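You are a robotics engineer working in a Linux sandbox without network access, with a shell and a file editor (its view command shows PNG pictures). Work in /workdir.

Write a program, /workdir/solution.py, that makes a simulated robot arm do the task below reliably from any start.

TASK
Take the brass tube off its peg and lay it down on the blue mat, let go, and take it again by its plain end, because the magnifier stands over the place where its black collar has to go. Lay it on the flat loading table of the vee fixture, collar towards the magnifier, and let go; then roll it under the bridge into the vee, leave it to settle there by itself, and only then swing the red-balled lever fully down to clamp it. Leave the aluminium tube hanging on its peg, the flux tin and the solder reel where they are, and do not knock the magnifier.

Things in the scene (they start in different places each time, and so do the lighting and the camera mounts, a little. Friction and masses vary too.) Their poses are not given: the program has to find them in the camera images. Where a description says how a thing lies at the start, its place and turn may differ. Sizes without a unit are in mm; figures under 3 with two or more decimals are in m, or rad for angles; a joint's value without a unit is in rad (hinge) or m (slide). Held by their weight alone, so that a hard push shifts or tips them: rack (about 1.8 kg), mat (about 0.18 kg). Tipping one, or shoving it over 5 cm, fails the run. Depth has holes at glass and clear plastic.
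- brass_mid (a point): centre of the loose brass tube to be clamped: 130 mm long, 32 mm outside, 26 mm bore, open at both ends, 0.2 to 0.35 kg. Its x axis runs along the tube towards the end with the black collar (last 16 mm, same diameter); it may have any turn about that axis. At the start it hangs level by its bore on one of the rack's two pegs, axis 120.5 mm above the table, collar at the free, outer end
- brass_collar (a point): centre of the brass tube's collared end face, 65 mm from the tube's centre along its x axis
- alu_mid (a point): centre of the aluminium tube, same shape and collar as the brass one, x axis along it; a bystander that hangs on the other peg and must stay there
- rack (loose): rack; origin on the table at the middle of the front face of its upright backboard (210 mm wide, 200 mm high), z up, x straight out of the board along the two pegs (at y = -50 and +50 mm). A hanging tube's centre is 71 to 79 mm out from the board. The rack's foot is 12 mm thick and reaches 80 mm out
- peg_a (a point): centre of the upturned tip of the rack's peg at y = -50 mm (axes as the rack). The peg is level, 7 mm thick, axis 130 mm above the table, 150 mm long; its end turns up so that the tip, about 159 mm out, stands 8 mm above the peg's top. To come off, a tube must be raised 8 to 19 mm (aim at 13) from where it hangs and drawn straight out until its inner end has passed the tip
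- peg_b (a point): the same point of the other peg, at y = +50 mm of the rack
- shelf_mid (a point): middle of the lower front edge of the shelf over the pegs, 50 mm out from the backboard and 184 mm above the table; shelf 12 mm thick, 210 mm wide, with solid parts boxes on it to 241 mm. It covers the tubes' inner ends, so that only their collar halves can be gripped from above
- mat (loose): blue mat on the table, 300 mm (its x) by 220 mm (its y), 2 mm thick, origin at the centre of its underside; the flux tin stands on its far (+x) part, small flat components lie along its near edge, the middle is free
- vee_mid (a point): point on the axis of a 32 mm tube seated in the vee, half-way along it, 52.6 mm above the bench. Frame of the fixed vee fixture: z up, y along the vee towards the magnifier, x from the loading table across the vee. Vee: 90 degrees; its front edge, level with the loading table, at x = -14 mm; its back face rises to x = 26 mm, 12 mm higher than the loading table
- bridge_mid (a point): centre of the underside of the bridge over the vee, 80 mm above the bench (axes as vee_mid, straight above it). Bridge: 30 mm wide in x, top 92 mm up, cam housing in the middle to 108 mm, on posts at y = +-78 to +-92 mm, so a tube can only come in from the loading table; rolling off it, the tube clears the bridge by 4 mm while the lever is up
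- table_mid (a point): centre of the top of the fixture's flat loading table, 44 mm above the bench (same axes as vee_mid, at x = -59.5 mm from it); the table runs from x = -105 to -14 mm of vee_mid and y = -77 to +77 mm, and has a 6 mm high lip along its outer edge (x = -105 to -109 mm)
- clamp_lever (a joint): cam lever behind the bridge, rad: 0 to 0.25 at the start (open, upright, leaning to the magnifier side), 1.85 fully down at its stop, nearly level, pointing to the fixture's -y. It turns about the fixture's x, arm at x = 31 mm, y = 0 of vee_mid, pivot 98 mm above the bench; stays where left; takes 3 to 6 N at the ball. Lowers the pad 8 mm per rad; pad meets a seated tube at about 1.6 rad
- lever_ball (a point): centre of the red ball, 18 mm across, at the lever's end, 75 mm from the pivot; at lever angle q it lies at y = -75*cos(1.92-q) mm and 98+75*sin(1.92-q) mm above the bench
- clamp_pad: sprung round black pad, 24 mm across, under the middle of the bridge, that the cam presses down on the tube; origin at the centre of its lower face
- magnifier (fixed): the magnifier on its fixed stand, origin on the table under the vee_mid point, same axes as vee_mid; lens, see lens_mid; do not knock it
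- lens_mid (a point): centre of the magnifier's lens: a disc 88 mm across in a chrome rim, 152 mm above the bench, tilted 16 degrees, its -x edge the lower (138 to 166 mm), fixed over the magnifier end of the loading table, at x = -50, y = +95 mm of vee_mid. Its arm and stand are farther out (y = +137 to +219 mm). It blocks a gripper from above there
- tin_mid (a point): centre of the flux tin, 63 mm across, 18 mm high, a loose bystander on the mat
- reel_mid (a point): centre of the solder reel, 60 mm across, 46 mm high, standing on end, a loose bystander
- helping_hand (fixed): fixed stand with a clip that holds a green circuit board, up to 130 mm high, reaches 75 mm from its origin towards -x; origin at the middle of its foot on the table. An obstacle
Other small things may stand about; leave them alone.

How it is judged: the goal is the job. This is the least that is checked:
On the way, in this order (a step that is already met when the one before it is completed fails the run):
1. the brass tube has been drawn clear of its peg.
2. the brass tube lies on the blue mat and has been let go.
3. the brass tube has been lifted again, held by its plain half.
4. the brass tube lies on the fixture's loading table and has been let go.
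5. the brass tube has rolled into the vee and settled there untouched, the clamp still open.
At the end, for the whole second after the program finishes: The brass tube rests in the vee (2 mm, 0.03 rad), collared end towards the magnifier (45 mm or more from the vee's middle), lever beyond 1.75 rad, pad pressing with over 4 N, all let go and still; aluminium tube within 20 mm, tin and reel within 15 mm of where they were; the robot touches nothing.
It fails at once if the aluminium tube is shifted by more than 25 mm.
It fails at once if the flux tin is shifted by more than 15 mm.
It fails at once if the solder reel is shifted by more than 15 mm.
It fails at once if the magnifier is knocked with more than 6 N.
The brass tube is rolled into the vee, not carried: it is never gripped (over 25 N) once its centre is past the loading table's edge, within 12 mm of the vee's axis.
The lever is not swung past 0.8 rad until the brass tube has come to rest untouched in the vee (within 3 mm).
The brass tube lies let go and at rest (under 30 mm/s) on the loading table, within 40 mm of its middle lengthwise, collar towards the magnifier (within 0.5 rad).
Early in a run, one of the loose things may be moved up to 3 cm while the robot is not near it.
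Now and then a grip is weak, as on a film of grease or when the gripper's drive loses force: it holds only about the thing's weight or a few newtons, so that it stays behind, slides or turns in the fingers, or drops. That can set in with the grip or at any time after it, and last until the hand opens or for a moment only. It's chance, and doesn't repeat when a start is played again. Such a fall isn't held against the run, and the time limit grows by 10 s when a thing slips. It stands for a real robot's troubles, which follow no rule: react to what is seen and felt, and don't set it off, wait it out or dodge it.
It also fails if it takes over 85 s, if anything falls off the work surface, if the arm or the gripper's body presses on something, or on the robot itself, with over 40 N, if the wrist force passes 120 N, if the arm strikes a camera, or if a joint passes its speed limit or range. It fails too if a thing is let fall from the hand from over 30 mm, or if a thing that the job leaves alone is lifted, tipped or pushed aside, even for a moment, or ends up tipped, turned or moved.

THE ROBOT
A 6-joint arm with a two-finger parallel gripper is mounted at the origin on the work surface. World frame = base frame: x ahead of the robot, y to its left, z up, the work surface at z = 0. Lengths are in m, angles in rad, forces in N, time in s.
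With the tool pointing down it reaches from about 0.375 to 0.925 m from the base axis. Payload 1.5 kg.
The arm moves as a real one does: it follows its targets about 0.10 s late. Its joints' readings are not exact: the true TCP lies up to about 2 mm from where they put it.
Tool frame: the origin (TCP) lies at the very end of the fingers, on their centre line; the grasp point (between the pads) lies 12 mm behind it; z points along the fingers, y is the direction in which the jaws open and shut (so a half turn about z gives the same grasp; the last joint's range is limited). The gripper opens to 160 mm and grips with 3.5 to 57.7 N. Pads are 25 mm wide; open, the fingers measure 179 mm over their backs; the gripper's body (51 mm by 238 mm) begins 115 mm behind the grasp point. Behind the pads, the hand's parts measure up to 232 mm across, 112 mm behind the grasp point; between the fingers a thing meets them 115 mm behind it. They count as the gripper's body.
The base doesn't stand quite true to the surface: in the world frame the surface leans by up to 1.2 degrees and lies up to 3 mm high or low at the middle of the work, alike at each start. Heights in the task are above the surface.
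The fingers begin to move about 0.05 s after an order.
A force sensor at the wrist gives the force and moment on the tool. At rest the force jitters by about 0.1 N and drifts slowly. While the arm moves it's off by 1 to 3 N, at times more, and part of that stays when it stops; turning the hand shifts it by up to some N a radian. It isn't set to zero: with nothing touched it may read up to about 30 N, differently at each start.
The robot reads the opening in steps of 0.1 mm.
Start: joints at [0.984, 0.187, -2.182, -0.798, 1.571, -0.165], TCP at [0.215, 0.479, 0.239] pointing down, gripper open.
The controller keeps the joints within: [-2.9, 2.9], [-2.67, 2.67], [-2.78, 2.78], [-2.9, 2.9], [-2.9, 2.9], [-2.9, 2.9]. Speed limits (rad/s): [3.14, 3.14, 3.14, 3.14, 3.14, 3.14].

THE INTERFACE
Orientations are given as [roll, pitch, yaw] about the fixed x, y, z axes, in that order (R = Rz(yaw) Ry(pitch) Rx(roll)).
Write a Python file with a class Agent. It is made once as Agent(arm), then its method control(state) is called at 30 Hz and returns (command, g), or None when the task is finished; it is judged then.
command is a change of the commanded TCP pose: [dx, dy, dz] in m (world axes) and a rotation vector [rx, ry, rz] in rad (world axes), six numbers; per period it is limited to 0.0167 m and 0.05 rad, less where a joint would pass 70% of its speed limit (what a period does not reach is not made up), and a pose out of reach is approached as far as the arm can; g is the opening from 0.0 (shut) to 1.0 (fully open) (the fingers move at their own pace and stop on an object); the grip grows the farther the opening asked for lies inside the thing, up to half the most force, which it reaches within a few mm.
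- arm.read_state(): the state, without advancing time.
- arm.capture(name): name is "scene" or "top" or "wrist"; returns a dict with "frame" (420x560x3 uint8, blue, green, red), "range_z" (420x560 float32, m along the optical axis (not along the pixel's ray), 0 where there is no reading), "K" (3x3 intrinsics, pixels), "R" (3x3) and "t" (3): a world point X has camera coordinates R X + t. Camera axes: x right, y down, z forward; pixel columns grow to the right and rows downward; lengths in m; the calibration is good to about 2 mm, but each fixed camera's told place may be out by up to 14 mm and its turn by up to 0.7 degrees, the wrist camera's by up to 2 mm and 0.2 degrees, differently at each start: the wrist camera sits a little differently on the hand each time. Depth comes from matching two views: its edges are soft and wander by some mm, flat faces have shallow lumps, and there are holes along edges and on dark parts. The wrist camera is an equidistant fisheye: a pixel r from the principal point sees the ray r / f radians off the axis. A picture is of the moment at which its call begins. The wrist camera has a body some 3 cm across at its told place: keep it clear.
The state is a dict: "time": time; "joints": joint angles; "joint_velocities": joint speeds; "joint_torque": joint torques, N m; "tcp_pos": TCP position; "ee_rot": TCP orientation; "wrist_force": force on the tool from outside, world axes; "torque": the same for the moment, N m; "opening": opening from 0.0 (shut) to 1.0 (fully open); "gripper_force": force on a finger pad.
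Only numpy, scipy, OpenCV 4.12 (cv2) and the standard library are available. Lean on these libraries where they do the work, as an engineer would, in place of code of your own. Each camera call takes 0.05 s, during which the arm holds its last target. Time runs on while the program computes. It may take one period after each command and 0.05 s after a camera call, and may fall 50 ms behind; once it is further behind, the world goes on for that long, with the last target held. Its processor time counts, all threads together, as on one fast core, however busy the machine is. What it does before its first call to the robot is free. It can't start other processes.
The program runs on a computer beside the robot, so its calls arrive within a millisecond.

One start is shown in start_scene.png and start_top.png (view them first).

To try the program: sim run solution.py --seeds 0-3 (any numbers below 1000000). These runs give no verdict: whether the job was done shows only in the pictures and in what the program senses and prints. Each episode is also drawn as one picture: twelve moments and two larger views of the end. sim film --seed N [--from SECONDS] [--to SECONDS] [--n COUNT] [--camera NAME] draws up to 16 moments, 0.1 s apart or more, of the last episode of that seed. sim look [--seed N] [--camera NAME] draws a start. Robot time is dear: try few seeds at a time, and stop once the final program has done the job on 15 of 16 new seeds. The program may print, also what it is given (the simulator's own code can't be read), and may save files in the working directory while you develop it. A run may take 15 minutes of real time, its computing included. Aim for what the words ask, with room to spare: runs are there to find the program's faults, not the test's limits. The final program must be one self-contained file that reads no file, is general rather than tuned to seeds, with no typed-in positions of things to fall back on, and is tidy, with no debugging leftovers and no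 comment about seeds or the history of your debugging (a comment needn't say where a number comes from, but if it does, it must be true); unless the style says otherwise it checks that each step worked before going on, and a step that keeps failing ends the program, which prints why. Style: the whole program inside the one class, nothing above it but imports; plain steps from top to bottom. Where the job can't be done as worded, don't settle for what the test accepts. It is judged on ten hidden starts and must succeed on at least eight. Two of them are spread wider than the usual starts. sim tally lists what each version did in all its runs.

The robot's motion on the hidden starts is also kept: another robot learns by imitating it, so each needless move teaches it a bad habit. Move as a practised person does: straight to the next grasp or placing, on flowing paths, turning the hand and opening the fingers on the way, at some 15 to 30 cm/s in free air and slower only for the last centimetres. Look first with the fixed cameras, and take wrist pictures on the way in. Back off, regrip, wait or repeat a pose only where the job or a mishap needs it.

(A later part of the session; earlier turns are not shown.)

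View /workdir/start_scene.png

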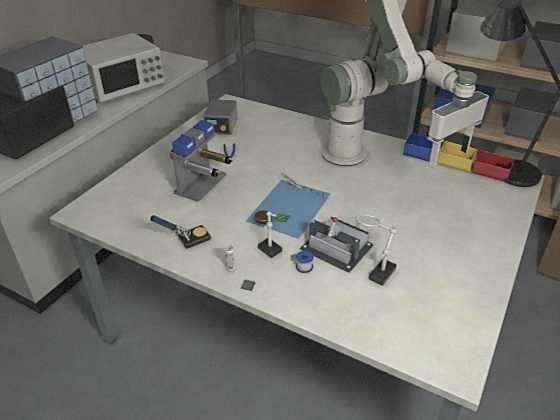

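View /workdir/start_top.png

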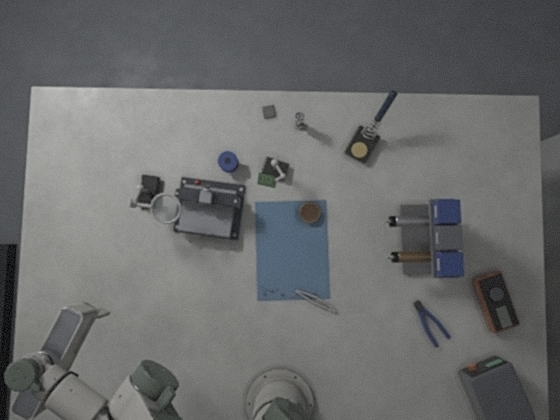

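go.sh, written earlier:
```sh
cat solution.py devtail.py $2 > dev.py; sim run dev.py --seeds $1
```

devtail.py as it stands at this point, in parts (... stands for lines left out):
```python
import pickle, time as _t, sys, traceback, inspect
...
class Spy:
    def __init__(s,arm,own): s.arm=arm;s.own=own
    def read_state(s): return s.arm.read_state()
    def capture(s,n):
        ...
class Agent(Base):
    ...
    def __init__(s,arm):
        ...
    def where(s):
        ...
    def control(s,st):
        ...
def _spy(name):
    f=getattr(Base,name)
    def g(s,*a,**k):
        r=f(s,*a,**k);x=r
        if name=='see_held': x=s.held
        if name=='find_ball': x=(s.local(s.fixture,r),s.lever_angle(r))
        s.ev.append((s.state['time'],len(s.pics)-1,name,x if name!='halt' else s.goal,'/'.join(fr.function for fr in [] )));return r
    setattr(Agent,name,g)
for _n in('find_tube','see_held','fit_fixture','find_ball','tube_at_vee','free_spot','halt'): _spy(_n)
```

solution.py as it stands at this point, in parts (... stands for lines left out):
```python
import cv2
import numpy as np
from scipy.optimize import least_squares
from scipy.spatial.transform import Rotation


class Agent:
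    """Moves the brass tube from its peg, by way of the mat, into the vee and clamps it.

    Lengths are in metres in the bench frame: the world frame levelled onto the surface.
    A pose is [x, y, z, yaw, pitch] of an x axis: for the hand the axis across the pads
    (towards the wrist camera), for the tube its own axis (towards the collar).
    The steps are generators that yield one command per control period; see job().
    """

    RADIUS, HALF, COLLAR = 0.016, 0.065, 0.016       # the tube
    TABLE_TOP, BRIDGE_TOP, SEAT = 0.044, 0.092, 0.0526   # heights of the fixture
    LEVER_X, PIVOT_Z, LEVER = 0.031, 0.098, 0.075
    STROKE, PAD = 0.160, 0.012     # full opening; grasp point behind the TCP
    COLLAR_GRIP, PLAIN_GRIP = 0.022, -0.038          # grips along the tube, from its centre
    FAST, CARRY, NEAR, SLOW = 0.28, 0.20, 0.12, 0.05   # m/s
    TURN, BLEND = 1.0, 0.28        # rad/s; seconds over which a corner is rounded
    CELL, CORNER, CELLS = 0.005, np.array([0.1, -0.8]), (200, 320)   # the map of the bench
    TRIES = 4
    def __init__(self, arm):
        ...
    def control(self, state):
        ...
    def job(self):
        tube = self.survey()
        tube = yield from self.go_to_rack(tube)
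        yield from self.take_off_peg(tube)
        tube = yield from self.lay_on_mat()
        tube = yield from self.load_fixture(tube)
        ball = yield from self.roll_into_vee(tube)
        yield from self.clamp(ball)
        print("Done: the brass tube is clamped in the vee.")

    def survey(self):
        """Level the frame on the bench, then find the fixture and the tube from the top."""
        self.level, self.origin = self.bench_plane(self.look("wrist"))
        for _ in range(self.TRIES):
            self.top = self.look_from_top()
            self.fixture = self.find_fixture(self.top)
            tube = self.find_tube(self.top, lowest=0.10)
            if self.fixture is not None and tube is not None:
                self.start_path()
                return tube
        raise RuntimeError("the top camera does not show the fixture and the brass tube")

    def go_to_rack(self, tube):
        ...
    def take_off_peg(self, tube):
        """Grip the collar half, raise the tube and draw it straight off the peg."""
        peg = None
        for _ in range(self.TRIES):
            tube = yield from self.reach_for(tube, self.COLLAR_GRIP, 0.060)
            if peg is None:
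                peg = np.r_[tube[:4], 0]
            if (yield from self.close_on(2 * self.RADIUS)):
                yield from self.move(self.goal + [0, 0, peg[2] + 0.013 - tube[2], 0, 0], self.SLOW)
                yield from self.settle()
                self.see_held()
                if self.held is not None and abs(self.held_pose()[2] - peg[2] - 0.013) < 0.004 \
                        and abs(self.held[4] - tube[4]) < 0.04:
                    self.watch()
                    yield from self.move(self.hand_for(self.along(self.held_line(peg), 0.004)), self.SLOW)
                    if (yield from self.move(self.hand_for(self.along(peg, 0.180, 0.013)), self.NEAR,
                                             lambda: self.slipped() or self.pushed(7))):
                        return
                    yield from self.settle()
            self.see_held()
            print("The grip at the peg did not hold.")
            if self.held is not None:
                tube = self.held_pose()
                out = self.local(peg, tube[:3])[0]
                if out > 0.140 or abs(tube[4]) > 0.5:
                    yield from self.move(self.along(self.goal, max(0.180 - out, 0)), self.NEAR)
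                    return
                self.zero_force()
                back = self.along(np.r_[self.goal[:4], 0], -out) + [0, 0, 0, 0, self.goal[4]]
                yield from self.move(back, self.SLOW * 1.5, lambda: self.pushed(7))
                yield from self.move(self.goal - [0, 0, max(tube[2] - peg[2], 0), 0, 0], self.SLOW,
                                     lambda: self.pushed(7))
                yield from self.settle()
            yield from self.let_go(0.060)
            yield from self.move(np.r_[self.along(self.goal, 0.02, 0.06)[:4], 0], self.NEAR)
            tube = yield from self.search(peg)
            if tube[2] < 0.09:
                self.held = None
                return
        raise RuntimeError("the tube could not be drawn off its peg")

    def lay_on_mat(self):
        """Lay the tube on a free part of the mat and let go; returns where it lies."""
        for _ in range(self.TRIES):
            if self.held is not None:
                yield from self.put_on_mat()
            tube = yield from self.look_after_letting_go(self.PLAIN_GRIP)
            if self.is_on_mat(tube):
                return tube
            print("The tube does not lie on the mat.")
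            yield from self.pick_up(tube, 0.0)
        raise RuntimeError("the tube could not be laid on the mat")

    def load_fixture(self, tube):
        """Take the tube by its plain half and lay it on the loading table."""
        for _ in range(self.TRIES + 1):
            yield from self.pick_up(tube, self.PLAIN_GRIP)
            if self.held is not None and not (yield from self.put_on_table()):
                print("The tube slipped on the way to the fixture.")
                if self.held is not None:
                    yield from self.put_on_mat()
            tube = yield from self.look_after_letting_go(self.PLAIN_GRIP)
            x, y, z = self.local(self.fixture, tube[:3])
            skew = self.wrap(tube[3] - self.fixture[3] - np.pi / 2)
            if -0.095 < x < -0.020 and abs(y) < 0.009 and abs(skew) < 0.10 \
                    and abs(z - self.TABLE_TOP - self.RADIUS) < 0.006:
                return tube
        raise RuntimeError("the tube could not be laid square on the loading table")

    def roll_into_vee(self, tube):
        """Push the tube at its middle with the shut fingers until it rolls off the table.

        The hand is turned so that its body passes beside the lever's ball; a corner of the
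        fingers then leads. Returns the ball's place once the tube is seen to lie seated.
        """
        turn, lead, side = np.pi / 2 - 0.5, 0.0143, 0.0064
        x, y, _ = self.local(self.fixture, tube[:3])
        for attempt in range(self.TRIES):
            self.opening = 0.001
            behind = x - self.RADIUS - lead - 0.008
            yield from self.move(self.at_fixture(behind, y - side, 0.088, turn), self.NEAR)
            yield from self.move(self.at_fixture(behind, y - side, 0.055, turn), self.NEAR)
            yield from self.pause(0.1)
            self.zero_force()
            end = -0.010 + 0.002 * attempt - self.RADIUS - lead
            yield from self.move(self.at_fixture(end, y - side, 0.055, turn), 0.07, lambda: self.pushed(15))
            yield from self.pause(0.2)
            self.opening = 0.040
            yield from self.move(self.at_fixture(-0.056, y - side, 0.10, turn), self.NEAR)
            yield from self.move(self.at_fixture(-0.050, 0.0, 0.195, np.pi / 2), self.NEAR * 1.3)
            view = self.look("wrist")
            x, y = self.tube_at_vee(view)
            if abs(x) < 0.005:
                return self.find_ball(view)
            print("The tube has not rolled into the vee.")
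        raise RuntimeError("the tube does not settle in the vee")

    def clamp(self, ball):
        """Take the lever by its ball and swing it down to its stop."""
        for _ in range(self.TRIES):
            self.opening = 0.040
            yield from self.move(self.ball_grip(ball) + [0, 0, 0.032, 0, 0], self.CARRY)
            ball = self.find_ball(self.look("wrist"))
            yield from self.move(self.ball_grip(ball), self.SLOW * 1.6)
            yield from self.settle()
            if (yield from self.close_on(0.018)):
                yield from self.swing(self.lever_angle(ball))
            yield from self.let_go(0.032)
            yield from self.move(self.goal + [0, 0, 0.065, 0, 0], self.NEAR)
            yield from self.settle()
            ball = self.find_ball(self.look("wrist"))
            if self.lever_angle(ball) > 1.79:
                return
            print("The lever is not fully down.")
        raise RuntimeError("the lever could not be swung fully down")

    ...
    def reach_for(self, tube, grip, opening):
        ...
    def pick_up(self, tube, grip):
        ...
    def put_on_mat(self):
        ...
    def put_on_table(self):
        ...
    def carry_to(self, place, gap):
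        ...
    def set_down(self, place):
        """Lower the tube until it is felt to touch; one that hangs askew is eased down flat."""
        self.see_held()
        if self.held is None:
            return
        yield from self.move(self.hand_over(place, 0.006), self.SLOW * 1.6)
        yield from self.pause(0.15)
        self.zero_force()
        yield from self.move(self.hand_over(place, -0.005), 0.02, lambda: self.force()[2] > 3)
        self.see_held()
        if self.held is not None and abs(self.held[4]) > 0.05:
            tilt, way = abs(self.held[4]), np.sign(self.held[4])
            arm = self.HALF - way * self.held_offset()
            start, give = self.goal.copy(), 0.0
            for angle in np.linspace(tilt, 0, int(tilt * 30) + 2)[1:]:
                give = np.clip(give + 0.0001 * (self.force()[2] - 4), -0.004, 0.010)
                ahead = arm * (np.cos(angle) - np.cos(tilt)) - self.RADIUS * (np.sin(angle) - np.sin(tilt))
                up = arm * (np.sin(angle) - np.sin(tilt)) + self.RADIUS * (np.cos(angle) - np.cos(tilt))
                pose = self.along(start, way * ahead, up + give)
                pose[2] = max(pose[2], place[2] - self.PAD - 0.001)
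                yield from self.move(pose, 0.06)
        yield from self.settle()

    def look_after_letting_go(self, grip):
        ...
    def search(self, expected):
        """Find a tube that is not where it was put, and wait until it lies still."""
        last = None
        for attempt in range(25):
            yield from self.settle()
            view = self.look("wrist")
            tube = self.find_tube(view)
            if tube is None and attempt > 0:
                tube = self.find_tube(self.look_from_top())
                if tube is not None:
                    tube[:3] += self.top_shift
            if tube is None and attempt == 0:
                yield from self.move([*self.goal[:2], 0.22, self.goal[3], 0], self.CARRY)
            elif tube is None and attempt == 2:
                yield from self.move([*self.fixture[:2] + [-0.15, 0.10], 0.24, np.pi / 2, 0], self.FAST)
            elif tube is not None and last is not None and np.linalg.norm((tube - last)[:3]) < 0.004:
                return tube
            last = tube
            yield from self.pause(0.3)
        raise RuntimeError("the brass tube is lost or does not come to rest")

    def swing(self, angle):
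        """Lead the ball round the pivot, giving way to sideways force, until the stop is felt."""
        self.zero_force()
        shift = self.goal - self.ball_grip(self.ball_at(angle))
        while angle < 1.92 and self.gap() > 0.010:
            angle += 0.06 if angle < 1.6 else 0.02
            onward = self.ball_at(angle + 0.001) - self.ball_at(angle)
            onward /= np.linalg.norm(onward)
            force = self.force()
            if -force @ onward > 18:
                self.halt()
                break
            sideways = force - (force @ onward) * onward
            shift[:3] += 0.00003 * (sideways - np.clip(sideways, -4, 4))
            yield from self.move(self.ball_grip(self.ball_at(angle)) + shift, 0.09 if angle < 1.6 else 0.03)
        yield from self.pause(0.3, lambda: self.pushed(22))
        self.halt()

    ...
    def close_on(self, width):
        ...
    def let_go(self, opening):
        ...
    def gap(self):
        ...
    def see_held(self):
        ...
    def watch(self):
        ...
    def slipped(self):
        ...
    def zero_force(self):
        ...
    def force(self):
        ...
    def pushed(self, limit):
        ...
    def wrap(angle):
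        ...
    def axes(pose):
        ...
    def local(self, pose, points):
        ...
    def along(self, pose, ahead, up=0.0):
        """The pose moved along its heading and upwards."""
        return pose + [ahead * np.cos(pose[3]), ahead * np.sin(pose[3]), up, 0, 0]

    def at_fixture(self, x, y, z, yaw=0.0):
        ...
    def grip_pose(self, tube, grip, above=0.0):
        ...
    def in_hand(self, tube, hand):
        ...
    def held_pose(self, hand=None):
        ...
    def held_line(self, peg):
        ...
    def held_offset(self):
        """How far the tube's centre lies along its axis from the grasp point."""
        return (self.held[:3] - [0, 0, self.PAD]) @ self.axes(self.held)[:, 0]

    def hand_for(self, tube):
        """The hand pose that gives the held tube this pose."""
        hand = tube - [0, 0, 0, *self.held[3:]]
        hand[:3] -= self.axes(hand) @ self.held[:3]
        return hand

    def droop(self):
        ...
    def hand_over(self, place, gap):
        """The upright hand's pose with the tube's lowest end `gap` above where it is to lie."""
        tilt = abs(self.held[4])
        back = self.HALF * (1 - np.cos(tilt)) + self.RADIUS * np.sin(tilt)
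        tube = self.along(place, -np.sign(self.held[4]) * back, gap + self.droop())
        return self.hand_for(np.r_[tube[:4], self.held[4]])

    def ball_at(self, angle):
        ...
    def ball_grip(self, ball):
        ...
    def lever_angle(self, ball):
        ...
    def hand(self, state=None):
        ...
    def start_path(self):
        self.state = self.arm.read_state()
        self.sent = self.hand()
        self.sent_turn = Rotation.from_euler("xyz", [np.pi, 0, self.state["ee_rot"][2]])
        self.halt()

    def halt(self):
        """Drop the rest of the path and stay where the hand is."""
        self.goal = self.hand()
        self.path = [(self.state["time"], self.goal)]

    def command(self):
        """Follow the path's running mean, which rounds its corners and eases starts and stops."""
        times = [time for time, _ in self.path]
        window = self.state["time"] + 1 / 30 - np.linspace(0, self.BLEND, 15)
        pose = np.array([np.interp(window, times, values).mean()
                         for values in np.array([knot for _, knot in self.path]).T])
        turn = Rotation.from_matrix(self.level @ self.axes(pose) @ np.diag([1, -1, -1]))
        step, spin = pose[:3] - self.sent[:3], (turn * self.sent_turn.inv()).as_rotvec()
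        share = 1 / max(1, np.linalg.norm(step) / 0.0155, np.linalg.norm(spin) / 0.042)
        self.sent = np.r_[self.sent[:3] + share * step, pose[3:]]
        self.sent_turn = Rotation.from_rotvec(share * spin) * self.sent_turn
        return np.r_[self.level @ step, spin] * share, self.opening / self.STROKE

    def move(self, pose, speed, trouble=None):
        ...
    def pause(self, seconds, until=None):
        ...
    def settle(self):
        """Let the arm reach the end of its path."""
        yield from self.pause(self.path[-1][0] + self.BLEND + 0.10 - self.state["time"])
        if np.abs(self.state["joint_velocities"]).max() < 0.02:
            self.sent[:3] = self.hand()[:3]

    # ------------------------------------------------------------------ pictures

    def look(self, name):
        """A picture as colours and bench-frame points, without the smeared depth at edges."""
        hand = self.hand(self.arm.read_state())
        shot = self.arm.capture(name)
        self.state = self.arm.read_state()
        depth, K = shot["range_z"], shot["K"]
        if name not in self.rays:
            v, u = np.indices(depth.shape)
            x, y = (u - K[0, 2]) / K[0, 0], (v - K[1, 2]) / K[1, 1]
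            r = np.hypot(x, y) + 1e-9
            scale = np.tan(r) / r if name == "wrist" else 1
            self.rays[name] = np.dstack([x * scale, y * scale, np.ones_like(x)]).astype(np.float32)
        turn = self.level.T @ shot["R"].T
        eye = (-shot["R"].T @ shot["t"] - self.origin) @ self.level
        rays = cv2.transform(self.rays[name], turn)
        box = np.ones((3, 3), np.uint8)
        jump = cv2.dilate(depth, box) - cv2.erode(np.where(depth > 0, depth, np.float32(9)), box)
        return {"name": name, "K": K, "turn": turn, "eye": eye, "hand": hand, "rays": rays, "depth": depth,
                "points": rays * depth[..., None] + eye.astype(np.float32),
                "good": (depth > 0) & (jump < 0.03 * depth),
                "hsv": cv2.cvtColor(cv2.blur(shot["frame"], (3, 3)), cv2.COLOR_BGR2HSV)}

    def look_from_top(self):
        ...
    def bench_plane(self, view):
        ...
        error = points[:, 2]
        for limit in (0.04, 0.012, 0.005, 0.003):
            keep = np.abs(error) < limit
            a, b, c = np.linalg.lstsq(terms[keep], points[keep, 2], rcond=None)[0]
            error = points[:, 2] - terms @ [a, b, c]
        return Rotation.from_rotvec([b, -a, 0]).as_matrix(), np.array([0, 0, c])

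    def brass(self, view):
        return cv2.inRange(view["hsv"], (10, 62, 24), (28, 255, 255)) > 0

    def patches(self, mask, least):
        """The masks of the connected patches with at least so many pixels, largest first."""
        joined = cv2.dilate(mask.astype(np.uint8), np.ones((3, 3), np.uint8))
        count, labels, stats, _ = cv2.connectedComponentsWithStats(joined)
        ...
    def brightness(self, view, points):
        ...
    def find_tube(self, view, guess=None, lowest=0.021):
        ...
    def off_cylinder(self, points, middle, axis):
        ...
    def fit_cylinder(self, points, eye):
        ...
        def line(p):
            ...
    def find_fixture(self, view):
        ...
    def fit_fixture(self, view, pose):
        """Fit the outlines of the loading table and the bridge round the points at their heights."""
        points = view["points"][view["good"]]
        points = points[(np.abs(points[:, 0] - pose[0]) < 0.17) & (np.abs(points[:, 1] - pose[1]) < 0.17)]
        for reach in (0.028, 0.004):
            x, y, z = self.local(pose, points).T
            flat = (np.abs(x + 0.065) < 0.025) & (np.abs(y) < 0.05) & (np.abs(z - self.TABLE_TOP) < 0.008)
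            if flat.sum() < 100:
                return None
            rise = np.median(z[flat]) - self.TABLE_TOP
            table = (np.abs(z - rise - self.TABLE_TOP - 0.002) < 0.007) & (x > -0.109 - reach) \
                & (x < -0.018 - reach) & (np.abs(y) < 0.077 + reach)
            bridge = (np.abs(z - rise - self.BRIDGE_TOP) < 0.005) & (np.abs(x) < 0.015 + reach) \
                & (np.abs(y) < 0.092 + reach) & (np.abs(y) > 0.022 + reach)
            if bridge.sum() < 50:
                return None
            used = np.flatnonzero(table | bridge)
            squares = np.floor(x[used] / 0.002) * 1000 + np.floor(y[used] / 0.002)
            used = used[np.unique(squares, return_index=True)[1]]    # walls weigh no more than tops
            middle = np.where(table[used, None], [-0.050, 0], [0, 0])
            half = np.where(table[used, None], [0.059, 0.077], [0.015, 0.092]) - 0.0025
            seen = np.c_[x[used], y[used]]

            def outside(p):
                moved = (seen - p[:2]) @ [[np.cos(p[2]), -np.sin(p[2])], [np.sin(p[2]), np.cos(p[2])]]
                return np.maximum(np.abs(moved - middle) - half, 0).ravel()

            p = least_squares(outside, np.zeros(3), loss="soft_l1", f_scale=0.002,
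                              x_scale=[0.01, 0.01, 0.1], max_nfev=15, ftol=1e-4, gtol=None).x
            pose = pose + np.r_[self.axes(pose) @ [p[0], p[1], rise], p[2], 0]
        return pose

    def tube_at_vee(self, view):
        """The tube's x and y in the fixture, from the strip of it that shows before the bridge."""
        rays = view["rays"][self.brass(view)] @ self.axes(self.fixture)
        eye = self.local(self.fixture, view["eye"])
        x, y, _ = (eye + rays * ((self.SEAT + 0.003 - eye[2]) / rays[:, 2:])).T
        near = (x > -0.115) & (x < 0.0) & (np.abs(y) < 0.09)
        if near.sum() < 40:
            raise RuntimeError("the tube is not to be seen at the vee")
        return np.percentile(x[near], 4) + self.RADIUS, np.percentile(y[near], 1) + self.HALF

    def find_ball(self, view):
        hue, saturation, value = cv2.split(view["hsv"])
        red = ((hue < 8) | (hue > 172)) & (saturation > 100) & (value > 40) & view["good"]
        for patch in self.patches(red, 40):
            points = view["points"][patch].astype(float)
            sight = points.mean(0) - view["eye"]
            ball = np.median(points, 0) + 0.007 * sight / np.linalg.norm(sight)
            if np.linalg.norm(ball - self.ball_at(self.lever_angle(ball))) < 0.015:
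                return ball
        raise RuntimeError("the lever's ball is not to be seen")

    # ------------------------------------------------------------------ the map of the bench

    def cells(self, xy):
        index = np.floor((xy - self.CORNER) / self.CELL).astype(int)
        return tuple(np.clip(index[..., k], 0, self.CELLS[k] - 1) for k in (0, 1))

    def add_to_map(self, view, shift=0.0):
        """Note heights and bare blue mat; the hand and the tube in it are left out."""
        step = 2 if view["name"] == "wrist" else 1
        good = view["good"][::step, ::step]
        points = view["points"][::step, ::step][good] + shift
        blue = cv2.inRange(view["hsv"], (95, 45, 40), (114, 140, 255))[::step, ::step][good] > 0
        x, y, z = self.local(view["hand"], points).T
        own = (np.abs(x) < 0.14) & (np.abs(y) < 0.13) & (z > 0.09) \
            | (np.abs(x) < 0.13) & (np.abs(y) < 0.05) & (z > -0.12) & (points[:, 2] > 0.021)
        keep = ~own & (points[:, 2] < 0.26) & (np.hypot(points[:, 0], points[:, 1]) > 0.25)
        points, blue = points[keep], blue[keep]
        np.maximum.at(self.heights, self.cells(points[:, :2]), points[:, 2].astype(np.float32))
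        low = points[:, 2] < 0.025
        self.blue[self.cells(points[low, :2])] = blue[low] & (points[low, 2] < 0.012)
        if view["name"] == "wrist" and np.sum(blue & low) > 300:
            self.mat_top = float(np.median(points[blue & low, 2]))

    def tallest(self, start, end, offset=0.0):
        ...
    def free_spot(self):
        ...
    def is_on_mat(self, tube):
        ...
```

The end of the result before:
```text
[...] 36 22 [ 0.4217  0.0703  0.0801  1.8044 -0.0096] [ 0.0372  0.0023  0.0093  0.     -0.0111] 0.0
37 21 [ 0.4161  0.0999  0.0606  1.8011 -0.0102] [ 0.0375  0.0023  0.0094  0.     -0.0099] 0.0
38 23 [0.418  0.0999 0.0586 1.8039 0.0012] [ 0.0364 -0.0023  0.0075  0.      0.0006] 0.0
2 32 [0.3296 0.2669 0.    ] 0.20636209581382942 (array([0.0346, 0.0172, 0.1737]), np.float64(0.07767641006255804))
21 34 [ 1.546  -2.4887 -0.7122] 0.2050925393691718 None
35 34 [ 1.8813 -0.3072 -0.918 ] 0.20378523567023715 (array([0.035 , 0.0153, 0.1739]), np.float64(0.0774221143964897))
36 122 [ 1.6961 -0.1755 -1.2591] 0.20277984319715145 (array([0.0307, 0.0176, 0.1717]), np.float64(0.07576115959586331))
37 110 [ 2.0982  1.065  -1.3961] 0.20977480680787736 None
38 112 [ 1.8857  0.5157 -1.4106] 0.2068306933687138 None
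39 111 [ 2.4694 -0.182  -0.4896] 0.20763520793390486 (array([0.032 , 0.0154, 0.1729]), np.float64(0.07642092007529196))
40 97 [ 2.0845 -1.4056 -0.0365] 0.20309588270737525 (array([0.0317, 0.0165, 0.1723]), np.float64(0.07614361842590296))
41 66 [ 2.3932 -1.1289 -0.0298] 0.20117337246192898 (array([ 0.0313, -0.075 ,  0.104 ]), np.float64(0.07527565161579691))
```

```bash
cd /workdir; cat > head.txt <<'E'
import cv2
import numpy as np
from scipy.optimize import least_squares
from scipy.spatial.transform import Rotation


class Agent:
    """Moves the brass tube from its peg, by way of the mat, into the vee and clamps it.

    Lengths are in metres in the bench frame: the world frame levelled onto the surface.
    A pose is [x, y, z, yaw, pitch] of an x axis: for the hand the axis across the pads
    (towards the wrist camera), for the tube its own axis (towards the collar).
    The steps are generators that yield one command per control period; see job().
    """

    RADIUS, HALF, COLLAR = 0.016, 0.065, 0.016            # the tube
    TABLE_TOP, BRIDGE_TOP, SEAT = 0.044, 0.092, 0.0526    # heights of the fixture
    LEVER_X, PIVOT_Z, LEVER = 0.031, 0.098, 0.075
    STROKE, PAD = 0.160, 0.012                 # full opening; grasp point behind the TCP
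    COLLAR_GRIP, PLAIN_GRIP = 0.022, -0.038    # grips along the tube, from its centre
    LIFT, DRAW = 0.013, 0.180                  # the way off the peg
    FAST, CARRY, NEAR, SLOW = 0.28, 0.21, 0.13, 0.07      # m/s
    TURN, BLEND = 1.0, 0.28                    # rad/s; seconds over which a corner is rounded
    CELL, CORNER, CELLS = 0.005, np.array([0.1, -0.8]), (200, 320)    # the map of the bench
    TRIES = 4

    def __init__(self, arm):
        self.arm = arm
        self.rays = {}
        self.level, self.origin = np.eye(3), np.zeros(3)
        self.heights = np.zeros(self.CELLS, np.float32)
        self.blue = np.zeros(self.CELLS, np.uint8)
        self.mat_top = 0.002
        self.top_shift = np.zeros(3)    # the top camera's error, as the wrist camera finds it
        self.opening = self.STROKE
        self.held = None                # the tube's pose in the hand
        self.forces = []
        self.steps = self.job()

    def control(self, state):
        self.state = state
        self.forces = self.forces[-3:] + [state["wrist_force"]]
        try:
            return next(self.steps, None)
        except RuntimeError as reason:
            print(f"Stopped: {reason}.")
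            return None

    # ------------------------------------------------------------------ the job

    def job(self):
        top, tube = self.survey()
        tube = yield from self.go_to_rack(top, tube)
        yield from self.take_off_peg(tube)
        tube = yield from self.lay_on_mat()
        tube = yield from self.load_fixture(tube)
        ball = yield from self.roll_into_vee(tube)
        yield from self.clamp(ball)
        print("Done: the brass tube is clamped in the vee.")

    def survey(self):
        """Level the frame on the bench, then find the fixture and the tube from the top."""
        self.level, self.origin = self.bench_plane(self.look("wrist"))
        for _ in range(self.TRIES):
            top = self.look_from_top()
            self.fixture = self.find_fixture(top)
            tube = self.find_tube(top, lowest=0.10)
            if self.fixture is not None and tube is not None:
                self.start_path()
                return top, np.r_[tube[:4], 0]
        raise RuntimeError("the top camera does not show the fixture and the brass tube")

    def go_to_rack(self, top, tube):
        """Cross to the rack; on the way the wrist camera measures the fixture, mat and tube."""
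        self.opening = 0.060
        from_top = self.fixture
        passing = [*from_top[:2] - [0.11, 0.21], self.goal[2], (self.goal[3] + 2 * tube[3]) / 3, 0]
        yield from self.move(passing, self.FAST)
        first = yield from self.glance()
        self.update_fixture(first)
        self.top_shift[:2] = (self.fixture - from_top)[:2]
        expected = tube + [*self.top_shift, 0, 0]
        yield from self.move(self.grip_pose(expected, self.COLLAR_GRIP + 0.020, 0.090), self.FAST)
        second = yield from self.glance()
        seen = self.find_tube(second, expected)
        seen = expected if seen is None else seen

        x, y, z = self.local(tube, top["points"].reshape(-1, 3)).T
        rack = (np.abs(x + 0.04) < 0.15) & (np.abs(y) < 0.17) & (z > -0.07)
        shift = np.where(rack[:, None], (seen - tube)[:3], self.top_shift)
        top["points"] = top["points"] + shift.reshape(top["points"].shape)
        yield from self.move(self.grip_pose(seen, self.COLLAR_GRIP + 0.005, 0.060), self.CARRY)
        self.unmapped = [top, first, second]
        return seen

    def take_off_peg(self, tube):
        """Grip the collar half, raise the tube and draw it straight off the peg."""
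        peg = None
        for _ in range(self.TRIES):
            tube = yield from self.reach_for(tube, self.COLLAR_GRIP, 0.060)
            peg = np.r_[tube[:4], 0] if peg is None else peg
            if (yield from self.grip_tube()) and (yield from self.draw_out(peg)):
                return
            print("The grip at the peg did not hold.")
            yield from self.settle()
            self.see_held()
            if self.held is not None:
                tube = self.held_pose()
                out = self.local(peg, tube[:3])[0]
                if out > 0.140 or abs(tube[4]) > 0.5:    # it has as good as left the peg
                    yield from self.move(self.along(self.goal, max(self.DRAW - out, 0.02)), self.NEAR)
                    return
                self.zero_force()
                yield from self.move(self.along(self.goal, -max(out, 0)), self.SLOW, limit=6)
                yield from self.move(self.along(self.goal, 0, min(peg[2] - tube[2], 0)), self.SLOW, limit=6)
                yield from self.settle(limit=6)
            yield from self.let_go(0.060)
            above = self.grip_pose(peg, self.COLLAR_GRIP + 0.010, 0.060)
            yield from self.move([*self.goal[:2], *above[2:]], self.NEAR)
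            yield from self.move(above, self.NEAR)
            tube = yield from self.search()
            if tube[2] < 0.08:    # it fell off
                return
        raise RuntimeError("the tube could not be drawn off its peg")

    def lay_on_mat(self):
        """Lay the tube on a free part of the mat and let go; returns where it lies."""
        if self.held is not None:
            self.add_to_map((yield from self.glance()))
        for _ in range(self.TRIES):
            yield from self.put_on_mat()
            tube = yield from self.release()
            if self.is_on_mat(tube):
                return tube
            print("The tube does not lie on the mat.")
            yield from self.pick_up(tube, 0.0)
        raise RuntimeError("the tube could not be laid on the mat")

    def load_fixture(self, tube):
        """Take the tube by its plain half and lay it on the loading table; returns where it lies."""
        for _ in range(self.TRIES + 1):
            if not ((yield from self.pick_up(tube, self.PLAIN_GRIP)) and (yield from self.put_on_table())):
                print("The grip on the plain half did not hold.")
                yield from self.put_on_mat()
            tube = yield from self.release()
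            x, y, z = self.local(self.fixture, tube[:3])
            skew = self.wrap(tube[3] - self.fixture[3] - np.pi / 2)
            if -0.095 < x < -0.020 and abs(y) < 0.009 and abs(skew) < 0.10 \
                    and abs(z - self.TABLE_TOP - self.RADIUS) < 0.006:
                return tube
        raise RuntimeError("the tube could not be laid square on the loading table")

    def roll_into_vee(self, tube):
        """Push the tube at its middle with the shut fingers until it rolls off the table.

        The hand is turned so that its body passes beside the lever's ball; a corner of the
        fingers then leads. Returns the ball's place once the tube is seen to lie seated.
        """
        turn, lead, side = np.pi / 2 - 0.5, 0.0143, 0.0064
        x, y, _ = self.local(self.fixture, tube[:3])
        for attempt in range(self.TRIES):
            behind = x - self.RADIUS - lead - 0.008
            yield from self.move(self.at_fixture(behind, y - side, 0.089, turn), self.NEAR)
            self.opening = 0.001
            yield from self.move(self.at_fixture(behind, y - side, 0.055, turn), self.NEAR)
            yield from self.follow(0.08)
            self.zero_force()
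            end = -0.010 + 0.002 * attempt - self.RADIUS - lead
            yield from self.move(self.at_fixture(end, y - side, 0.055, turn), self.SLOW, limit=15)
            yield from self.follow(0.15, limit=15)
            yield from self.move(self.at_fixture(-0.060, y - side, 0.10, turn), self.NEAR)
            self.opening = 0.040
            yield from self.move(self.at_fixture(-0.055, 0.0, 0.195, np.pi / 2), self.NEAR)
            view = yield from self.glance()
            self.update_fixture(view)
            x = self.tube_before_bridge(view)
            if x > -0.008:
                return self.find_ball(view)
            print("The tube has not rolled into the vee.")
        raise RuntimeError("the tube does not settle in the vee")

    def clamp(self, ball):
        """Take the lever by its ball and swing it down to its stop."""
        for _ in range(self.TRIES):
            self.opening = 0.040
            above = self.along(self.ball_grip(ball), 0, 0.030)
            if above[2] > self.goal[2] + 0.015:
                yield from self.move([*self.goal[:2], *above[2:]], self.NEAR)
            yield from self.move(above, self.CARRY)
            yield from self.follow(0.05)
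            ball = self.find_ball((yield from self.glance()))
            yield from self.move(self.ball_grip(ball), self.SLOW)
            yield from self.settle()
            if (yield from self.close_on(0.017)):
                yield from self.swing(self.lever_angle(ball))
            yield from self.let_go(0.032)
            yield from self.move(self.along(self.goal, 0, 0.065), self.NEAR)
            yield from self.settle()
            ball = self.find_ball(self.look("wrist"))
            if self.lever_angle(ball) > 1.79:
                return
            print("The lever is not fully down.")
        raise RuntimeError("the lever could not be swung fully down")

    # ------------------------------------------------------------------ parts of the steps

    def reach_for(self, tube, grip, opening):
        """Bring the open fingers round the tube, correcting from a wrist picture on the way in."""
        self.opening = opening
        yield from self.move(self.grip_pose(tube, grip, 0.032), self.NEAR)
        seen = self.find_tube((yield from self.glance()), tube)
        if seen is not None:
            if np.linalg.norm((seen - tube)[:2]) > 0.006:
                yield from self.move(self.grip_pose(seen, grip, 0.032), self.NEAR)
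            tube = seen
        self.zero_force()
        yield from self.move(self.grip_pose(tube, grip), self.SLOW * 1.3, limit=15)
        yield from self.settle(limit=15)
        if not self.pushed(3):
            self.sent = self.hand()[:3]    # at rest and free: the hand is where it was sent
        self.held = self.in_hand(tube, self.hand())
        return tube

    def grip_tube(self):
        """Shut the fingers on the tube and see how it sits in them."""
        gripped = yield from self.close_on(2 * self.RADIUS)
        self.see_held()
        self.zero_force()
        return gripped and self.held is not None

    def draw_out(self, peg):
        """Raise the gripped tube and draw it along the peg; False if it slips or catches."""
        yield from self.move(self.along(self.goal, 0, peg[2] + self.LIFT - self.held_pose()[2]), self.SLOW)
        while self.unmapped:
            self.add_to_map(self.unmapped.pop(0))
            yield self.command()
        yield from self.follow(self.BLEND)
        if self.slipped():
            return False
        self.zero_force()
        out = self.local(peg, self.held_pose()[:3])[0]
        for reach in (out + 0.020, self.DRAW):
            hand = self.hand_for(self.along(peg, reach, self.LIFT))
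            if not (yield from self.move(hand, self.NEAR, limit=7, watch=True)):
                return False
        return True

    def pick_up(self, tube, grip):
        """Go to a tube that lies somewhere and grip it; one on end is taken by its upper half."""
        if abs(tube[4]) > 1.0:
            grip = 0.035 * np.sign(tube[4])
        above = self.grip_pose(tube, grip, 0.032)
        if np.linalg.norm((above - self.goal)[:2]) > 0.08 or abs(above[3] - self.goal[3]) > 0.5:
            way = np.linspace(self.goal, above, 15)
            height = max(above[2] + 0.04, max(self.tallest(pose) for pose in way) + 0.03)
            yield from self.move([*self.goal[:2], max(height, self.goal[2]), self.goal[3], 0], self.CARRY)
            yield from self.move([*above[:2], height, *above[3:]], self.CARRY)
            yield from self.follow(0.1)
            seen = self.find_tube((yield from self.glance()), tube)
            tube = tube if seen is None else seen
        yield from self.reach_for(tube, grip, 0.056)
        return (yield from self.grip_tube())

    def put_on_mat(self):
        """Lay the held tube on the mat; one that has turned in the fingers, on the spot if it can be."""
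        for attempt in range(self.TRIES):
            if self.held is None:
                return
            spot = self.free_spot()
            if np.linalg.norm((spot - self.laid_flat())[:2]) < 0.002:
                break
            if (yield from self.carry_to(spot, watch=attempt < self.TRIES - 1)):
                self.see_held((yield from self.glance()))
                break
            yield from self.settle()
            self.see_held()
        if self.held is not None:
            yield from self.set_down(spot)

    def put_on_table(self):
        """Carry the tube in under the magnifier and lay it down; False if it slips or meets something."""
        height = self.TABLE_TOP + self.RADIUS
        if abs(self.held[4]) < 0.3 and (yield from self.carry_to(self.at_fixture(-0.057, -0.045, height, np.pi / 2))):
            view = yield from self.glance()
            self.see_held(view)
            self.update_fixture(view)
            place = self.at_fixture(-0.057, -0.001, height, np.pi / 2)
            if self.fits_under_lens() and (yield from self.move(self.hand_over(place, 0.010), self.NEAR, limit=10)):
                self.see_held((yield from self.glance()))
                if self.fits_under_lens():
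                    yield from self.set_down(place)
                    return True
        yield from self.settle()
        self.see_held()
        return False

    def fits_under_lens(self):
        """Whether the tube is held so that the hand keeps clear of the lens and the lever."""
        return self.held is not None and abs(self.held[4]) < 0.45 and self.held_offset() > 0.028

    def carry_to(self, place, watch=True):
        """Carry the tube in an arch over whatever lies between, to just above a place."""
        self.zero_force()
        tube = self.held_pose()
        ends = self.local(self.fixture, np.array([self.along(tube, way * self.HALF)[:3] for way in (-1, 1)]))
        under = ends[:, 1].max() - 0.015
        if 0 < under < 0.09 and -0.13 < ends[:, 0].mean() < 0:    # first come out from under the lens
            yield from self.move(self.along(self.goal, 0, 0.016), self.SLOW)
            yield from self.move(self.goal - [*under * self.axes(self.fixture)[:, 1], 0, 0], self.SLOW, limit=15)
        way = np.linspace(self.goal, self.hand_over(place, 0.022), 13)
        hanging = self.hand()[2] - self.held_pose()[2] + self.RADIUS + self.droop()
        needed = np.array([self.tallest(pose, self.held[0]) for pose in way]) + hanging + 0.020
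        way[:, 2] = np.maximum(way[:, 2], needed)
        stop = 0
        while True:
            if not (yield from self.move(way[stop], self.CARRY, limit=12, watch=watch)):
                return False
            if stop == len(way) - 1:
                return True
            slopes = (way[stop + 1:, 2] - way[stop, 2]) / np.arange(1, len(way) - stop)
            stop += 1 + int(np.argmax(slopes))

    def set_down(self, place):
        """Lower the tube until it is felt to touch; one that hangs askew is eased down flat."""
        above = self.hand_over(place, 0.005)
        above[2] = min(above[2], max(self.goal[2], above[2] - 0.005))
        self.zero_force()
        yield from self.move(above, self.NEAR if self.goal[2] > above[2] + 0.03 else self.SLOW, limit=12)
        yield from self.follow(0.2, limit=12)
        self.zero_force()
        if (yield from self.move(self.hand_over(place, -0.005), 0.022, limit=3.5)):
            yield from self.settle(limit=3.5)
        self.see_held()
        if self.held is None or abs(self.held[4]) < 0.05:
            return
        tilt, way = abs(self.held[4]), np.sign(self.held[4])
        arm = self.HALF - way * self.held_offset()    # from the grip to the end that touches
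        start, give = self.goal, 0.0
        for angle in np.linspace(tilt, 0, int(tilt * 30) + 2)[1:]:
            give = np.clip(give + 0.00005 * (self.force()[2] - 5), -0.003, 0.010)
            cosine, sine = np.cos(angle) - np.cos(tilt), np.sin(angle) - np.sin(tilt)
            pose = self.along(start, way * (arm * cosine - self.RADIUS * sine),
                              arm * sine + self.RADIUS * cosine + give)
            pose[2] = max(pose[2], place[2] - self.PAD - 0.001)
            if not (yield from self.move(pose, 0.06, limit=30)):
                break
        yield from self.settle(limit=15)
        self.see_held()

    def release(self):
        """Let go, rise clear and see where the tube has come to lie."""
        expected = None if self.held is None else self.held_pose()
        yield from self.let_go(0.050)
        yield from self.move(self.along(self.goal, 0, 0.036), self.NEAR)
        if expected is not None:
            seen = self.find_tube((yield from self.glance()), expected)
            if seen is not None and np.linalg.norm((seen - expected)[:3]) < 0.008 and abs(seen[4]) < 0.1:
                return seen
        return (yield from self.search())

    def search(self):
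        """Find a tube that has got away, and wait until it lies still."""
        last, misses = None, 0
        for _ in range(25):
            yield from self.settle()
            tube = self.find_tube(self.look("wrist"))
            if tube is None and misses:
                tube = self.find_tube(self.look_from_top())
                tube = None if tube is None else tube + [*self.top_shift, 0, 0]
            if tube is None:
                misses += 1
                if misses == 1:
                    yield from self.move([*self.goal[:2], 0.22, self.goal[3], 0], self.CARRY)
                if misses == 3:    # out of the top camera's way
                    yield from self.move([*self.fixture[:2] + [-0.20, 0.22], 0.24, np.pi / 2, 0], self.FAST)
            elif last is not None and np.linalg.norm((tube - last)[:3]) < 0.003:
                return tube
            last = tube
            yield from self.pause(0.3)
        raise RuntimeError("the brass tube is lost or does not come to rest")

    def swing(self, angle):
        """Lead the ball round the pivot, giving way to sideways force, until the stop is felt."""
        self.zero_force()
        shift = self.goal - self.ball_grip(self.ball_at(angle))
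        while angle < 1.93 and self.gap() > 0.011:
            step, speed, limit = (0.06, 0.10, 30) if angle < 1.68 else (0.02, 0.03, 16)
            angle += step
            onward = self.ball_at(angle + 0.001) - self.ball_at(angle)
            onward /= np.linalg.norm(onward)
            sideways = self.force() - (self.force() @ onward) * onward
            shift[:3] += 0.00003 * (sideways - np.clip(sideways, -4, 4))
            if not (yield from self.move(self.ball_grip(self.ball_at(angle)) + shift, speed, limit=limit)):
                return
        if self.gap() > 0.011:
            yield from self.settle(limit=16)
        self.halt()

    # ------------------------------------------------------------------ the grip

    def close_on(self, width):
        self.opening = width - 0.012
        yield from self.pause(0.6, lambda: self.state["gripper_force"] > 22)
        yield from self.pause(0.03)
        return abs(self.gap() - width) < 0.004

    def let_go(self, opening):
        self.opening, self.held = opening, None
        yield from self.pause(0.5, lambda: self.gap() > opening - 0.008)

    def gap(self):
        return self.state["opening"] * self.STROKE

    def see_held(self, view=None):
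        """Measure how the tube sits in the fingers, and take that as how it should stay."""
        self.measure_held(view or self.look("wrist"))
        self.held_before = self.held

    def measure_held(self, view):
        self.measured_at = self.state["time"]
        if self.gap() < 0.024:
            self.held = None
        elif self.held is not None:
            tube = self.find_tube(view, self.held_pose(view["hand"]))
            if tube is not None:
                self.held = self.in_hand(tube, view["hand"])

    def slipped(self, view=None):
        """Whether the tube has slid or turned in the fingers, or left them."""
        self.measure_held(view or self.look("wrist"))
        if self.held is None:
            return True
        change = self.held - self.held_before
        return np.linalg.norm(change[:3]) > 0.005 or abs(change[4]) > 0.05

    def zero_force(self):
        self.force_zero = np.mean(self.forces, 0)

    def force(self):
        return (np.mean(self.forces[-2:], 0) - self.force_zero) @ self.level

    def pushed(self, limit):
        return np.linalg.norm(self.force()) > limit

    # ------------------------------------------------------------------ poses

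    @staticmethod
    def wrap(angle):
        return (angle + np.pi) % (2 * np.pi) - np.pi

    @staticmethod
    def axes(pose):
        return Rotation.from_euler("yz", [-pose[4], pose[3]]).as_matrix()

    def local(self, pose, points):
        return (points - pose[:3]) @ self.axes(pose)

    def along(self, pose, ahead, up=0.0):
        """The pose moved along its heading and upwards."""
        return pose + [ahead * np.cos(pose[3]), ahead * np.sin(pose[3]), up, 0, 0]

    def at_fixture(self, x, y, z, yaw=0.0):
        return np.r_[self.fixture[:3] + self.axes(self.fixture) @ [x, y, z], self.fixture[3] + yaw, 0]

    def grip_pose(self, tube, grip, above=0.0):
        point = tube[:3] + grip * self.axes(tube)[:, 0]
        heading = tube[3] if abs(tube[4]) < 1.0 else self.goal[3]
        bearing = np.arctan2(point[1], point[0]) - 0.2    # about the first joint's angle
        yaw = bearing + np.clip(self.wrap(heading - bearing), -2.8, 2.8)    # the last joint's range
        return np.array([point[0], point[1], point[2] - self.PAD + 0.001 + above, yaw, 0])

    def in_hand(self, tube, hand):
        x, y, z = self.axes(tube)[:, 0] @ self.axes(hand)
        return np.r_[self.local(hand, tube[:3]), np.clip(y, -0.05, 0.05), np.arctan2(z, x)]

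    def held_pose(self, hand=None):
        hand = self.hand() if hand is None else hand
        return np.r_[hand[:3] + self.axes(hand) @ self.held[:3], hand[3:] + self.held[3:]]

    def held_offset(self):
        """How far the tube's centre lies along its axis from the grasp point."""
        return (self.held[:3] - [0, 0, self.PAD]) @ self.axes(self.held)[:, 0]

    def hand_for(self, tube):
        """The hand pose that gives the held tube this pose."""
        hand = tube - [0, 0, 0, *self.held[3:]]
        hand[:3] -= self.axes(hand) @ self.held[:3]
        return hand

    def droop(self):
        """How much farther below its centre the held tube reaches than a level one."""
        tilt = abs(self.held[4])
        return self.HALF * np.sin(tilt) + self.RADIUS * (abs(np.cos(tilt)) - 1)

    def toppling(self):
        """How far ahead the held tube's centre moves when it is laid flat about its lower end."""
        tilt = abs(self.held[4])
        return np.sign(self.held[4]) * (self.HALF * (1 - np.cos(tilt)) + self.RADIUS * np.sin(tilt))

    def laid_flat(self):
        return self.along(self.held_pose(), self.toppling())

    def hand_over(self, place, gap):
        """The upright hand's pose with the tube's lowest end `gap` above where it is to lie."""
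        tube = self.along(place, -self.toppling(), gap + self.droop())
        return self.hand_for(np.r_[tube[:4], self.held[4]])

    def ball_at(self, angle):
        swing = 1.92 - angle
        return self.at_fixture(self.LEVER_X, -self.LEVER * np.cos(swing),
                               self.PIVOT_Z + self.LEVER * np.sin(swing))[:3]

    def ball_grip(self, ball):
        return np.array([ball[0], ball[1], ball[2] - 0.006, self.fixture[3] + np.pi / 2, 0])

    def lever_angle(self, ball):
        _, y, z = self.local(self.fixture, ball)
        return 1.92 - np.arctan2(z - self.PIVOT_Z, -y)

    # ------------------------------------------------------------------ motion

    def hand(self):
        x = Rotation.from_euler("xyz", self.state["ee_rot"]).as_matrix()[:, 0] @ self.level
        about = self.state["joints"][0] - self.state["joints"][5]
        yaw = about + self.wrap(np.arctan2(x[1], x[0]) - about)
        return np.r_[(self.state["tcp_pos"] - self.origin) @ self.level, yaw, np.arcsin(x[2])]

    def start_path(self):
        self.state = self.arm.read_state()
        self.sent = self.hand()[:3]
        self.sent_turn = Rotation.from_euler("xyz", [np.pi, 0, self.state["ee_rot"][2]])
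        self.halt()

    def halt(self):
        """Drop the rest of the path and stay where the hand is."""
        self.goal = self.hand()
        self.path = [(self.state["time"], self.goal)]

    def command(self, lead=0.0):
        """Follow the path's running mean, which rounds its corners and eases starts and stops."""
        times, knots = zip(*self.path)
        window = self.state["time"] + 1 / 30 + lead - np.linspace(0, self.BLEND, 15)
        poses = np.column_stack([np.interp(window, times, values) for values in np.array(knots).T])
        nearest = np.interp(poses[:, 2], [0.13, 0.22], [0.38, 0.30])    # the arm's inner reach
        poses[:, :2] *= np.maximum(nearest / np.hypot(poses[:, 0], poses[:, 1]), 1)[:, None]
        pose = poses.mean(0)
        turn = Rotation.from_matrix(self.level @ self.axes(pose) @ np.diag([1, -1, -1]))
        step, spin = pose[:3] - self.sent, (turn * self.sent_turn.inv()).as_rotvec()
        share = 1 / max(1, np.linalg.norm(step) / 0.0155, np.linalg.norm(spin) / 0.042)
        self.sent = self.sent + share * step
        self.sent_turn = Rotation.from_rotvec(share * spin) * self.sent_turn
        return np.r_[self.level @ step, spin] * share, self.opening / self.STROKE

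    def move(self, pose, speed, limit=None, watch=False):
        """Extend the path to a pose; returns in time for the next move to flow on from it."""
        pose = np.array(pose, float)
        change = pose - self.goal
        start = max(self.path[-1][0], self.state["time"])
        end = start + max(np.linalg.norm(change[:3]) / speed, np.abs(change[3:]).max() / self.TURN, 0.001)
        self.path = self.path[-40:] + [(start, self.goal), (end, pose)]
        self.goal = pose
        return (yield from self.follow(-0.12, limit, watch))

    def follow(self, beyond, limit=None, watch=False):
        """Run until `beyond` seconds after the path's end. Halts and returns False if the wrist
        force passes `limit` or, when watching, the tube slips."""
        while self.state["time"] < self.path[-1][0] + beyond:
            trouble = limit is not None and self.pushed(limit)
            if watch and not trouble:
                weak = self.state["gripper_force"] < 15 or self.gap() < 0.028
                if self.state["time"] - self.measured_at > (0.1 if weak else 0.35):
                    trouble = self.slipped((yield from self.glance()))
            if trouble:
                self.halt()
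                return False
            yield self.command()
        return True

    def settle(self, limit=None):
        """Let the arm reach the end of its path."""
        return (yield from self.follow(self.BLEND + 0.10, limit))

    def pause(self, seconds, until=None):
        end = self.state["time"] + seconds
        while self.state["time"] < end and not (until and until()):
            yield self.command()

    # ------------------------------------------------------------------ pictures

    def glance(self):
        """A wrist picture on the move: the target is sent ahead, as it is held during the picture."""
        yield self.command(lead=0.025)
        return self.look("wrist")

E
cat > e2.py <<'E'
exec(open('ed.py').read())
s=open('head.txt').read()+s[s.index('    def look(self'):]
rep('''        hand = self.hand(self.arm.read_state())
''','''        self.state = self.arm.read_state()
        hand = self.hand()
''')
rep('''        points = view["points"][view["good"]]
        points = points[(np''','''        step = 2 if view["eye"][2] < 0.40 else 1
        points = view["points"][::step, ::step][view["good"][::step, ::step]]
        points = points[(np''')
method('tube_at_vee','    def find_ball','''    def update_fixture(self, view):
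        pose = self.fit_fixture(view, self.fixture)
        if pose is not None:
            self.fixture = pose

    def tube_before_bridge(self, view):
        """The x of the tube's axis in the fixture, from the strip of it that shows before the bridge."""
        rays = view["rays"][self.brass(view, 50)] @ self.axes(self.fixture)
        eye = self.local(self.fixture, view["eye"])
        x, y, _ = (eye + rays * ((self.SEAT + 0.003 - eye[2]) / rays[:, 2:])).T
        near = (x > -0.115) & (x < 0.0) & (np.abs(y) < 0.08)
        self.dbg = near.sum()
        if near.sum() < 20:
            raise RuntimeError("the tube is not to be seen at the vee")
        return np.percentile(x[near], 10) + self.RADIUS

''')
rep('''    def brass(self, view):
        return cv2.inRange(view["hsv"], (10, 62, 24)''','''    def brass(self, view, saturation=62):
        return cv2.inRange(view["hsv"], (10, saturation, 24)''')
s=s[:s.index('    def add_to_map')]+'''    def add_to_map(self, view):
        """Note heights and bare blue mat; the hand and the tube in it are left out."""
        depth, step, good = view["depth"], 1, view["good"]
        if view["name"] == "wrist":
            nearest = cv2.erode(np.where(depth > 0, depth, np.float32(9)), np.ones((9, 9), np.uint8))
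            step, good = 2, good & (nearest > depth - 0.06)    # near things tint what is beside them
        good = good[::step, ::step]
        points = view["points"][::step, ::step][good]
        blue = cv2.inRange(view["hsv"], (95, 45, 40), (114, 140, 255))[::step, ::step][good] > 0
        x, y, z = self.local(view["hand"], points).T
        own = (np.abs(x) < 0.14) & (np.abs(y) < 0.13) & (z > 0.09) \\
            | (np.abs(x) < 0.13) & (np.abs(y) < 0.09) & (z > -0.12) & (points[:, 2] > 0.021)
        keep = ~own & (points[:, 2] < 0.26) & (np.hypot(points[:, 0], points[:, 1]) > 0.25)
        z, blue = points[keep, 2].astype(np.float32), blue[keep]
        cells = np.ravel_multi_index(self.cells(points[keep, :2]), self.CELLS)
        np.maximum.at(self.heights.reshape(-1), cells, z)
        blue &= z < 0.012
        count = np.bincount(cells[z < 0.025], minlength=self.blue.size).reshape(self.CELLS)
        blue_count = np.bincount(cells[blue], minlength=self.blue.size).reshape(self.CELLS)
        self.blue[count > 0] = (blue_count > 0.6 * count)[count > 0]
        if view["name"] == "wrist" and blue.sum() > 1000:
            self.mat_top = float(np.median(z[blue]))

    def tallest(self, hand, offset=0.0):
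        """The greatest height under the fingers and a tube whose centre is `offset` ahead of them."""
        grid = np.mgrid[offset - 0.075:offset + 0.076:0.004, -0.032:0.033:0.004].reshape(2, -1).T
        return self.heights[self.cells(hand[:2] + grid @ self.axes(hand)[:2, :2].T)].max()

    def free_spot(self):
        """The pose for the held tube on the mat with the most room for it and for the hand."""
        here = self.laid_flat()
        to_edge = cv2.distanceTransform(cv2.medianBlur(self.blue, 3), cv2.DIST_L2, 5) * self.CELL
        to_tall = cv2.distanceTransform((self.heights < 0.10).astype(np.uint8), cv2.DIST_L2, 5) * self.CELL

        def room(spots, yaw):
            turn = self.axes([0, 0, 0, yaw, 0])[:2, :2]
            tube = np.c_[np.linspace(-self.HALF, self.HALF, 7), np.zeros(7)] @ turn.T
            body = np.mgrid[-0.065:0.066:0.026, -0.12:0.121:0.03].reshape(2, -1).T @ turn.T
            return (to_edge[self.cells(spots[:, None] + tube)].min(1),
                    to_tall[self.cells(spots[:, None] + body)].min(1))

        if abs(self.held[4]) > 0.05 and min(room(here[None, :2], here[3]))[0] > 0.012:
            return np.array([*here[:2], self.mat_top + self.RADIUS, here[3], 0])
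        yaw = self.fixture[3] + np.pi / 2
        if abs(here[3] - yaw) < 0.7:
            yaw = (yaw + here[3]) / 2
        spots = (np.argwhere(to_edge > 0.03) + 0.5) * self.CELL + self.CORNER
        spots = spots[np.linalg.norm(spots, axis=1) > 0.41]
        if not len(spots):
            raise RuntimeError("there is no free place on the mat")
        for_tube, for_hand = room(spots, yaw)
        merit = np.minimum(for_tube, 0.04) + 2 * np.minimum(for_hand, 0.025) \\
            + 0.3 * np.minimum(to_edge[self.cells(spots)], 0.07) - 0.05 * np.linalg.norm(spots - here[:2], axis=1)
        return np.array([*spots[np.argmax(merit)], self.mat_top + self.RADIUS, yaw, 0])

    def is_on_mat(self, tube):
        cells = np.argwhere(self.patches(cv2.medianBlur(self.blue, 5) > 0, 1)[0])
        outline = cv2.convexHull(((cells + 0.5) * self.CELL + self.CORNER).astype(np.float32))
        ends = (self.along(tube, reach)[:2].tolist() for reach in (-0.055, 0.055))
        return abs(tube[2] - self.mat_top - self.RADIUS) < 0.006 \\
            and all(cv2.pointPolygonTest(outline, end, False) > 0 for end in ends)
'''
open('solution.py','w').write(s)
s=open('devtail.py').read()
rep("'see_held','fit","'measure_held','fit");rep("name=='see_held'","name=='measure_held'");rep("'tube_at_vee'","'tube_before_bridge'")
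rep("        if name=='find_ball'","        if name=='tube_before_bridge': x=(r,s.dbg)\n        if name=='find_ball'")
open('devtail.py','w').write(s)
E
python3 e2.py; rm d/run_* d/pic_*; sh go.sh 0-3
```

```text
seed 0: ran (26.24 s, 0.12 s of it while the program computed)
  peaks (forces smoothed over 0.04 s; joint_speed as a share of its limit): {'wrist_N': 9.64, 'joint_speed': 0.41}
  printed:
    The tube has not rolled into the vee.
    The tube has not rolled into the vee.
    The tube has not rolled into the vee.
    The tube has not rolled into the vee.
    Stopped: the tube does not settle in the vee.
    /workdir/d/run_218585638.pkl fix [ 0.4563  0.3372 -0.0001  0.063   0.    ] take_off_peg 2.9 lay_on_mat 6.2 load_fixture 8.3 roll_into_vee 13.5
seed 1: ran (29.28 s, 0.23 s of it while the program computed)
  peaks (forces smoothed over 0.04 s; joint_speed as a share of its limit): {'wrist_N': 28.69, 'joint_speed': 0.35}
  printed:
    The grip at the peg did not hold.
    The lever is not fully down.
    Done: the brass tube is clamped in the vee.
    /workdir/d/run_218594477.pkl fix [ 0.4742  0.114  -0.0005  0.2059  0.    ] take_off_peg 3.4 lay_on_mat 10.7 load_fixture 12.9 roll_into_vee 17.6 clamp 20.5
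seed 2: ran (22.42 s, 0.13 s of it while the program computed)
  peaks (forces smoothed over 0.04 s; joint_speed as a share of its limit): {'wrist_N': 35.91, 'joint_speed': 0.4}
  printed:
    Done: the brass tube is clamped in the vee.
    /workdir/d/run_218604322.pkl fix [ 0.4503  0.1495 -0.0009 -0.0839  0.    ] take_off_peg 3.2 lay_on_mat 6.4 load_fixture 8.7 roll_into_vee 13.6 clamp 16.4
seed 3: ran (22.74 s, 0.24 s of it while the program computed)
  peaks (forces smoothed over 0.04 s; joint_speed as a share of its limit): {'wrist_N': 37.0, 'joint_speed': 0.43}
  printed:
    Done: the brass tube is clamped in the vee.
    /workdir/d/run_218575661.pkl fix [0.4932 0.2684 0.0001 0.1805 0.    ] take_off_peg 3.0 lay_on_mat 6.3 load_fixture 8.7 roll_into_vee 13.8 clamp 16.6
seed 0 drawn, picture: /workdir/pics/film_21_0.png
seed 1 drawn, picture: /workdir/pics/film_21_1.png
seed 2 drawn, picture: /workdir/pics/film_21_2.png
seed 3 drawn, picture: /workdir/pics/film_21_3.png
4 run
```

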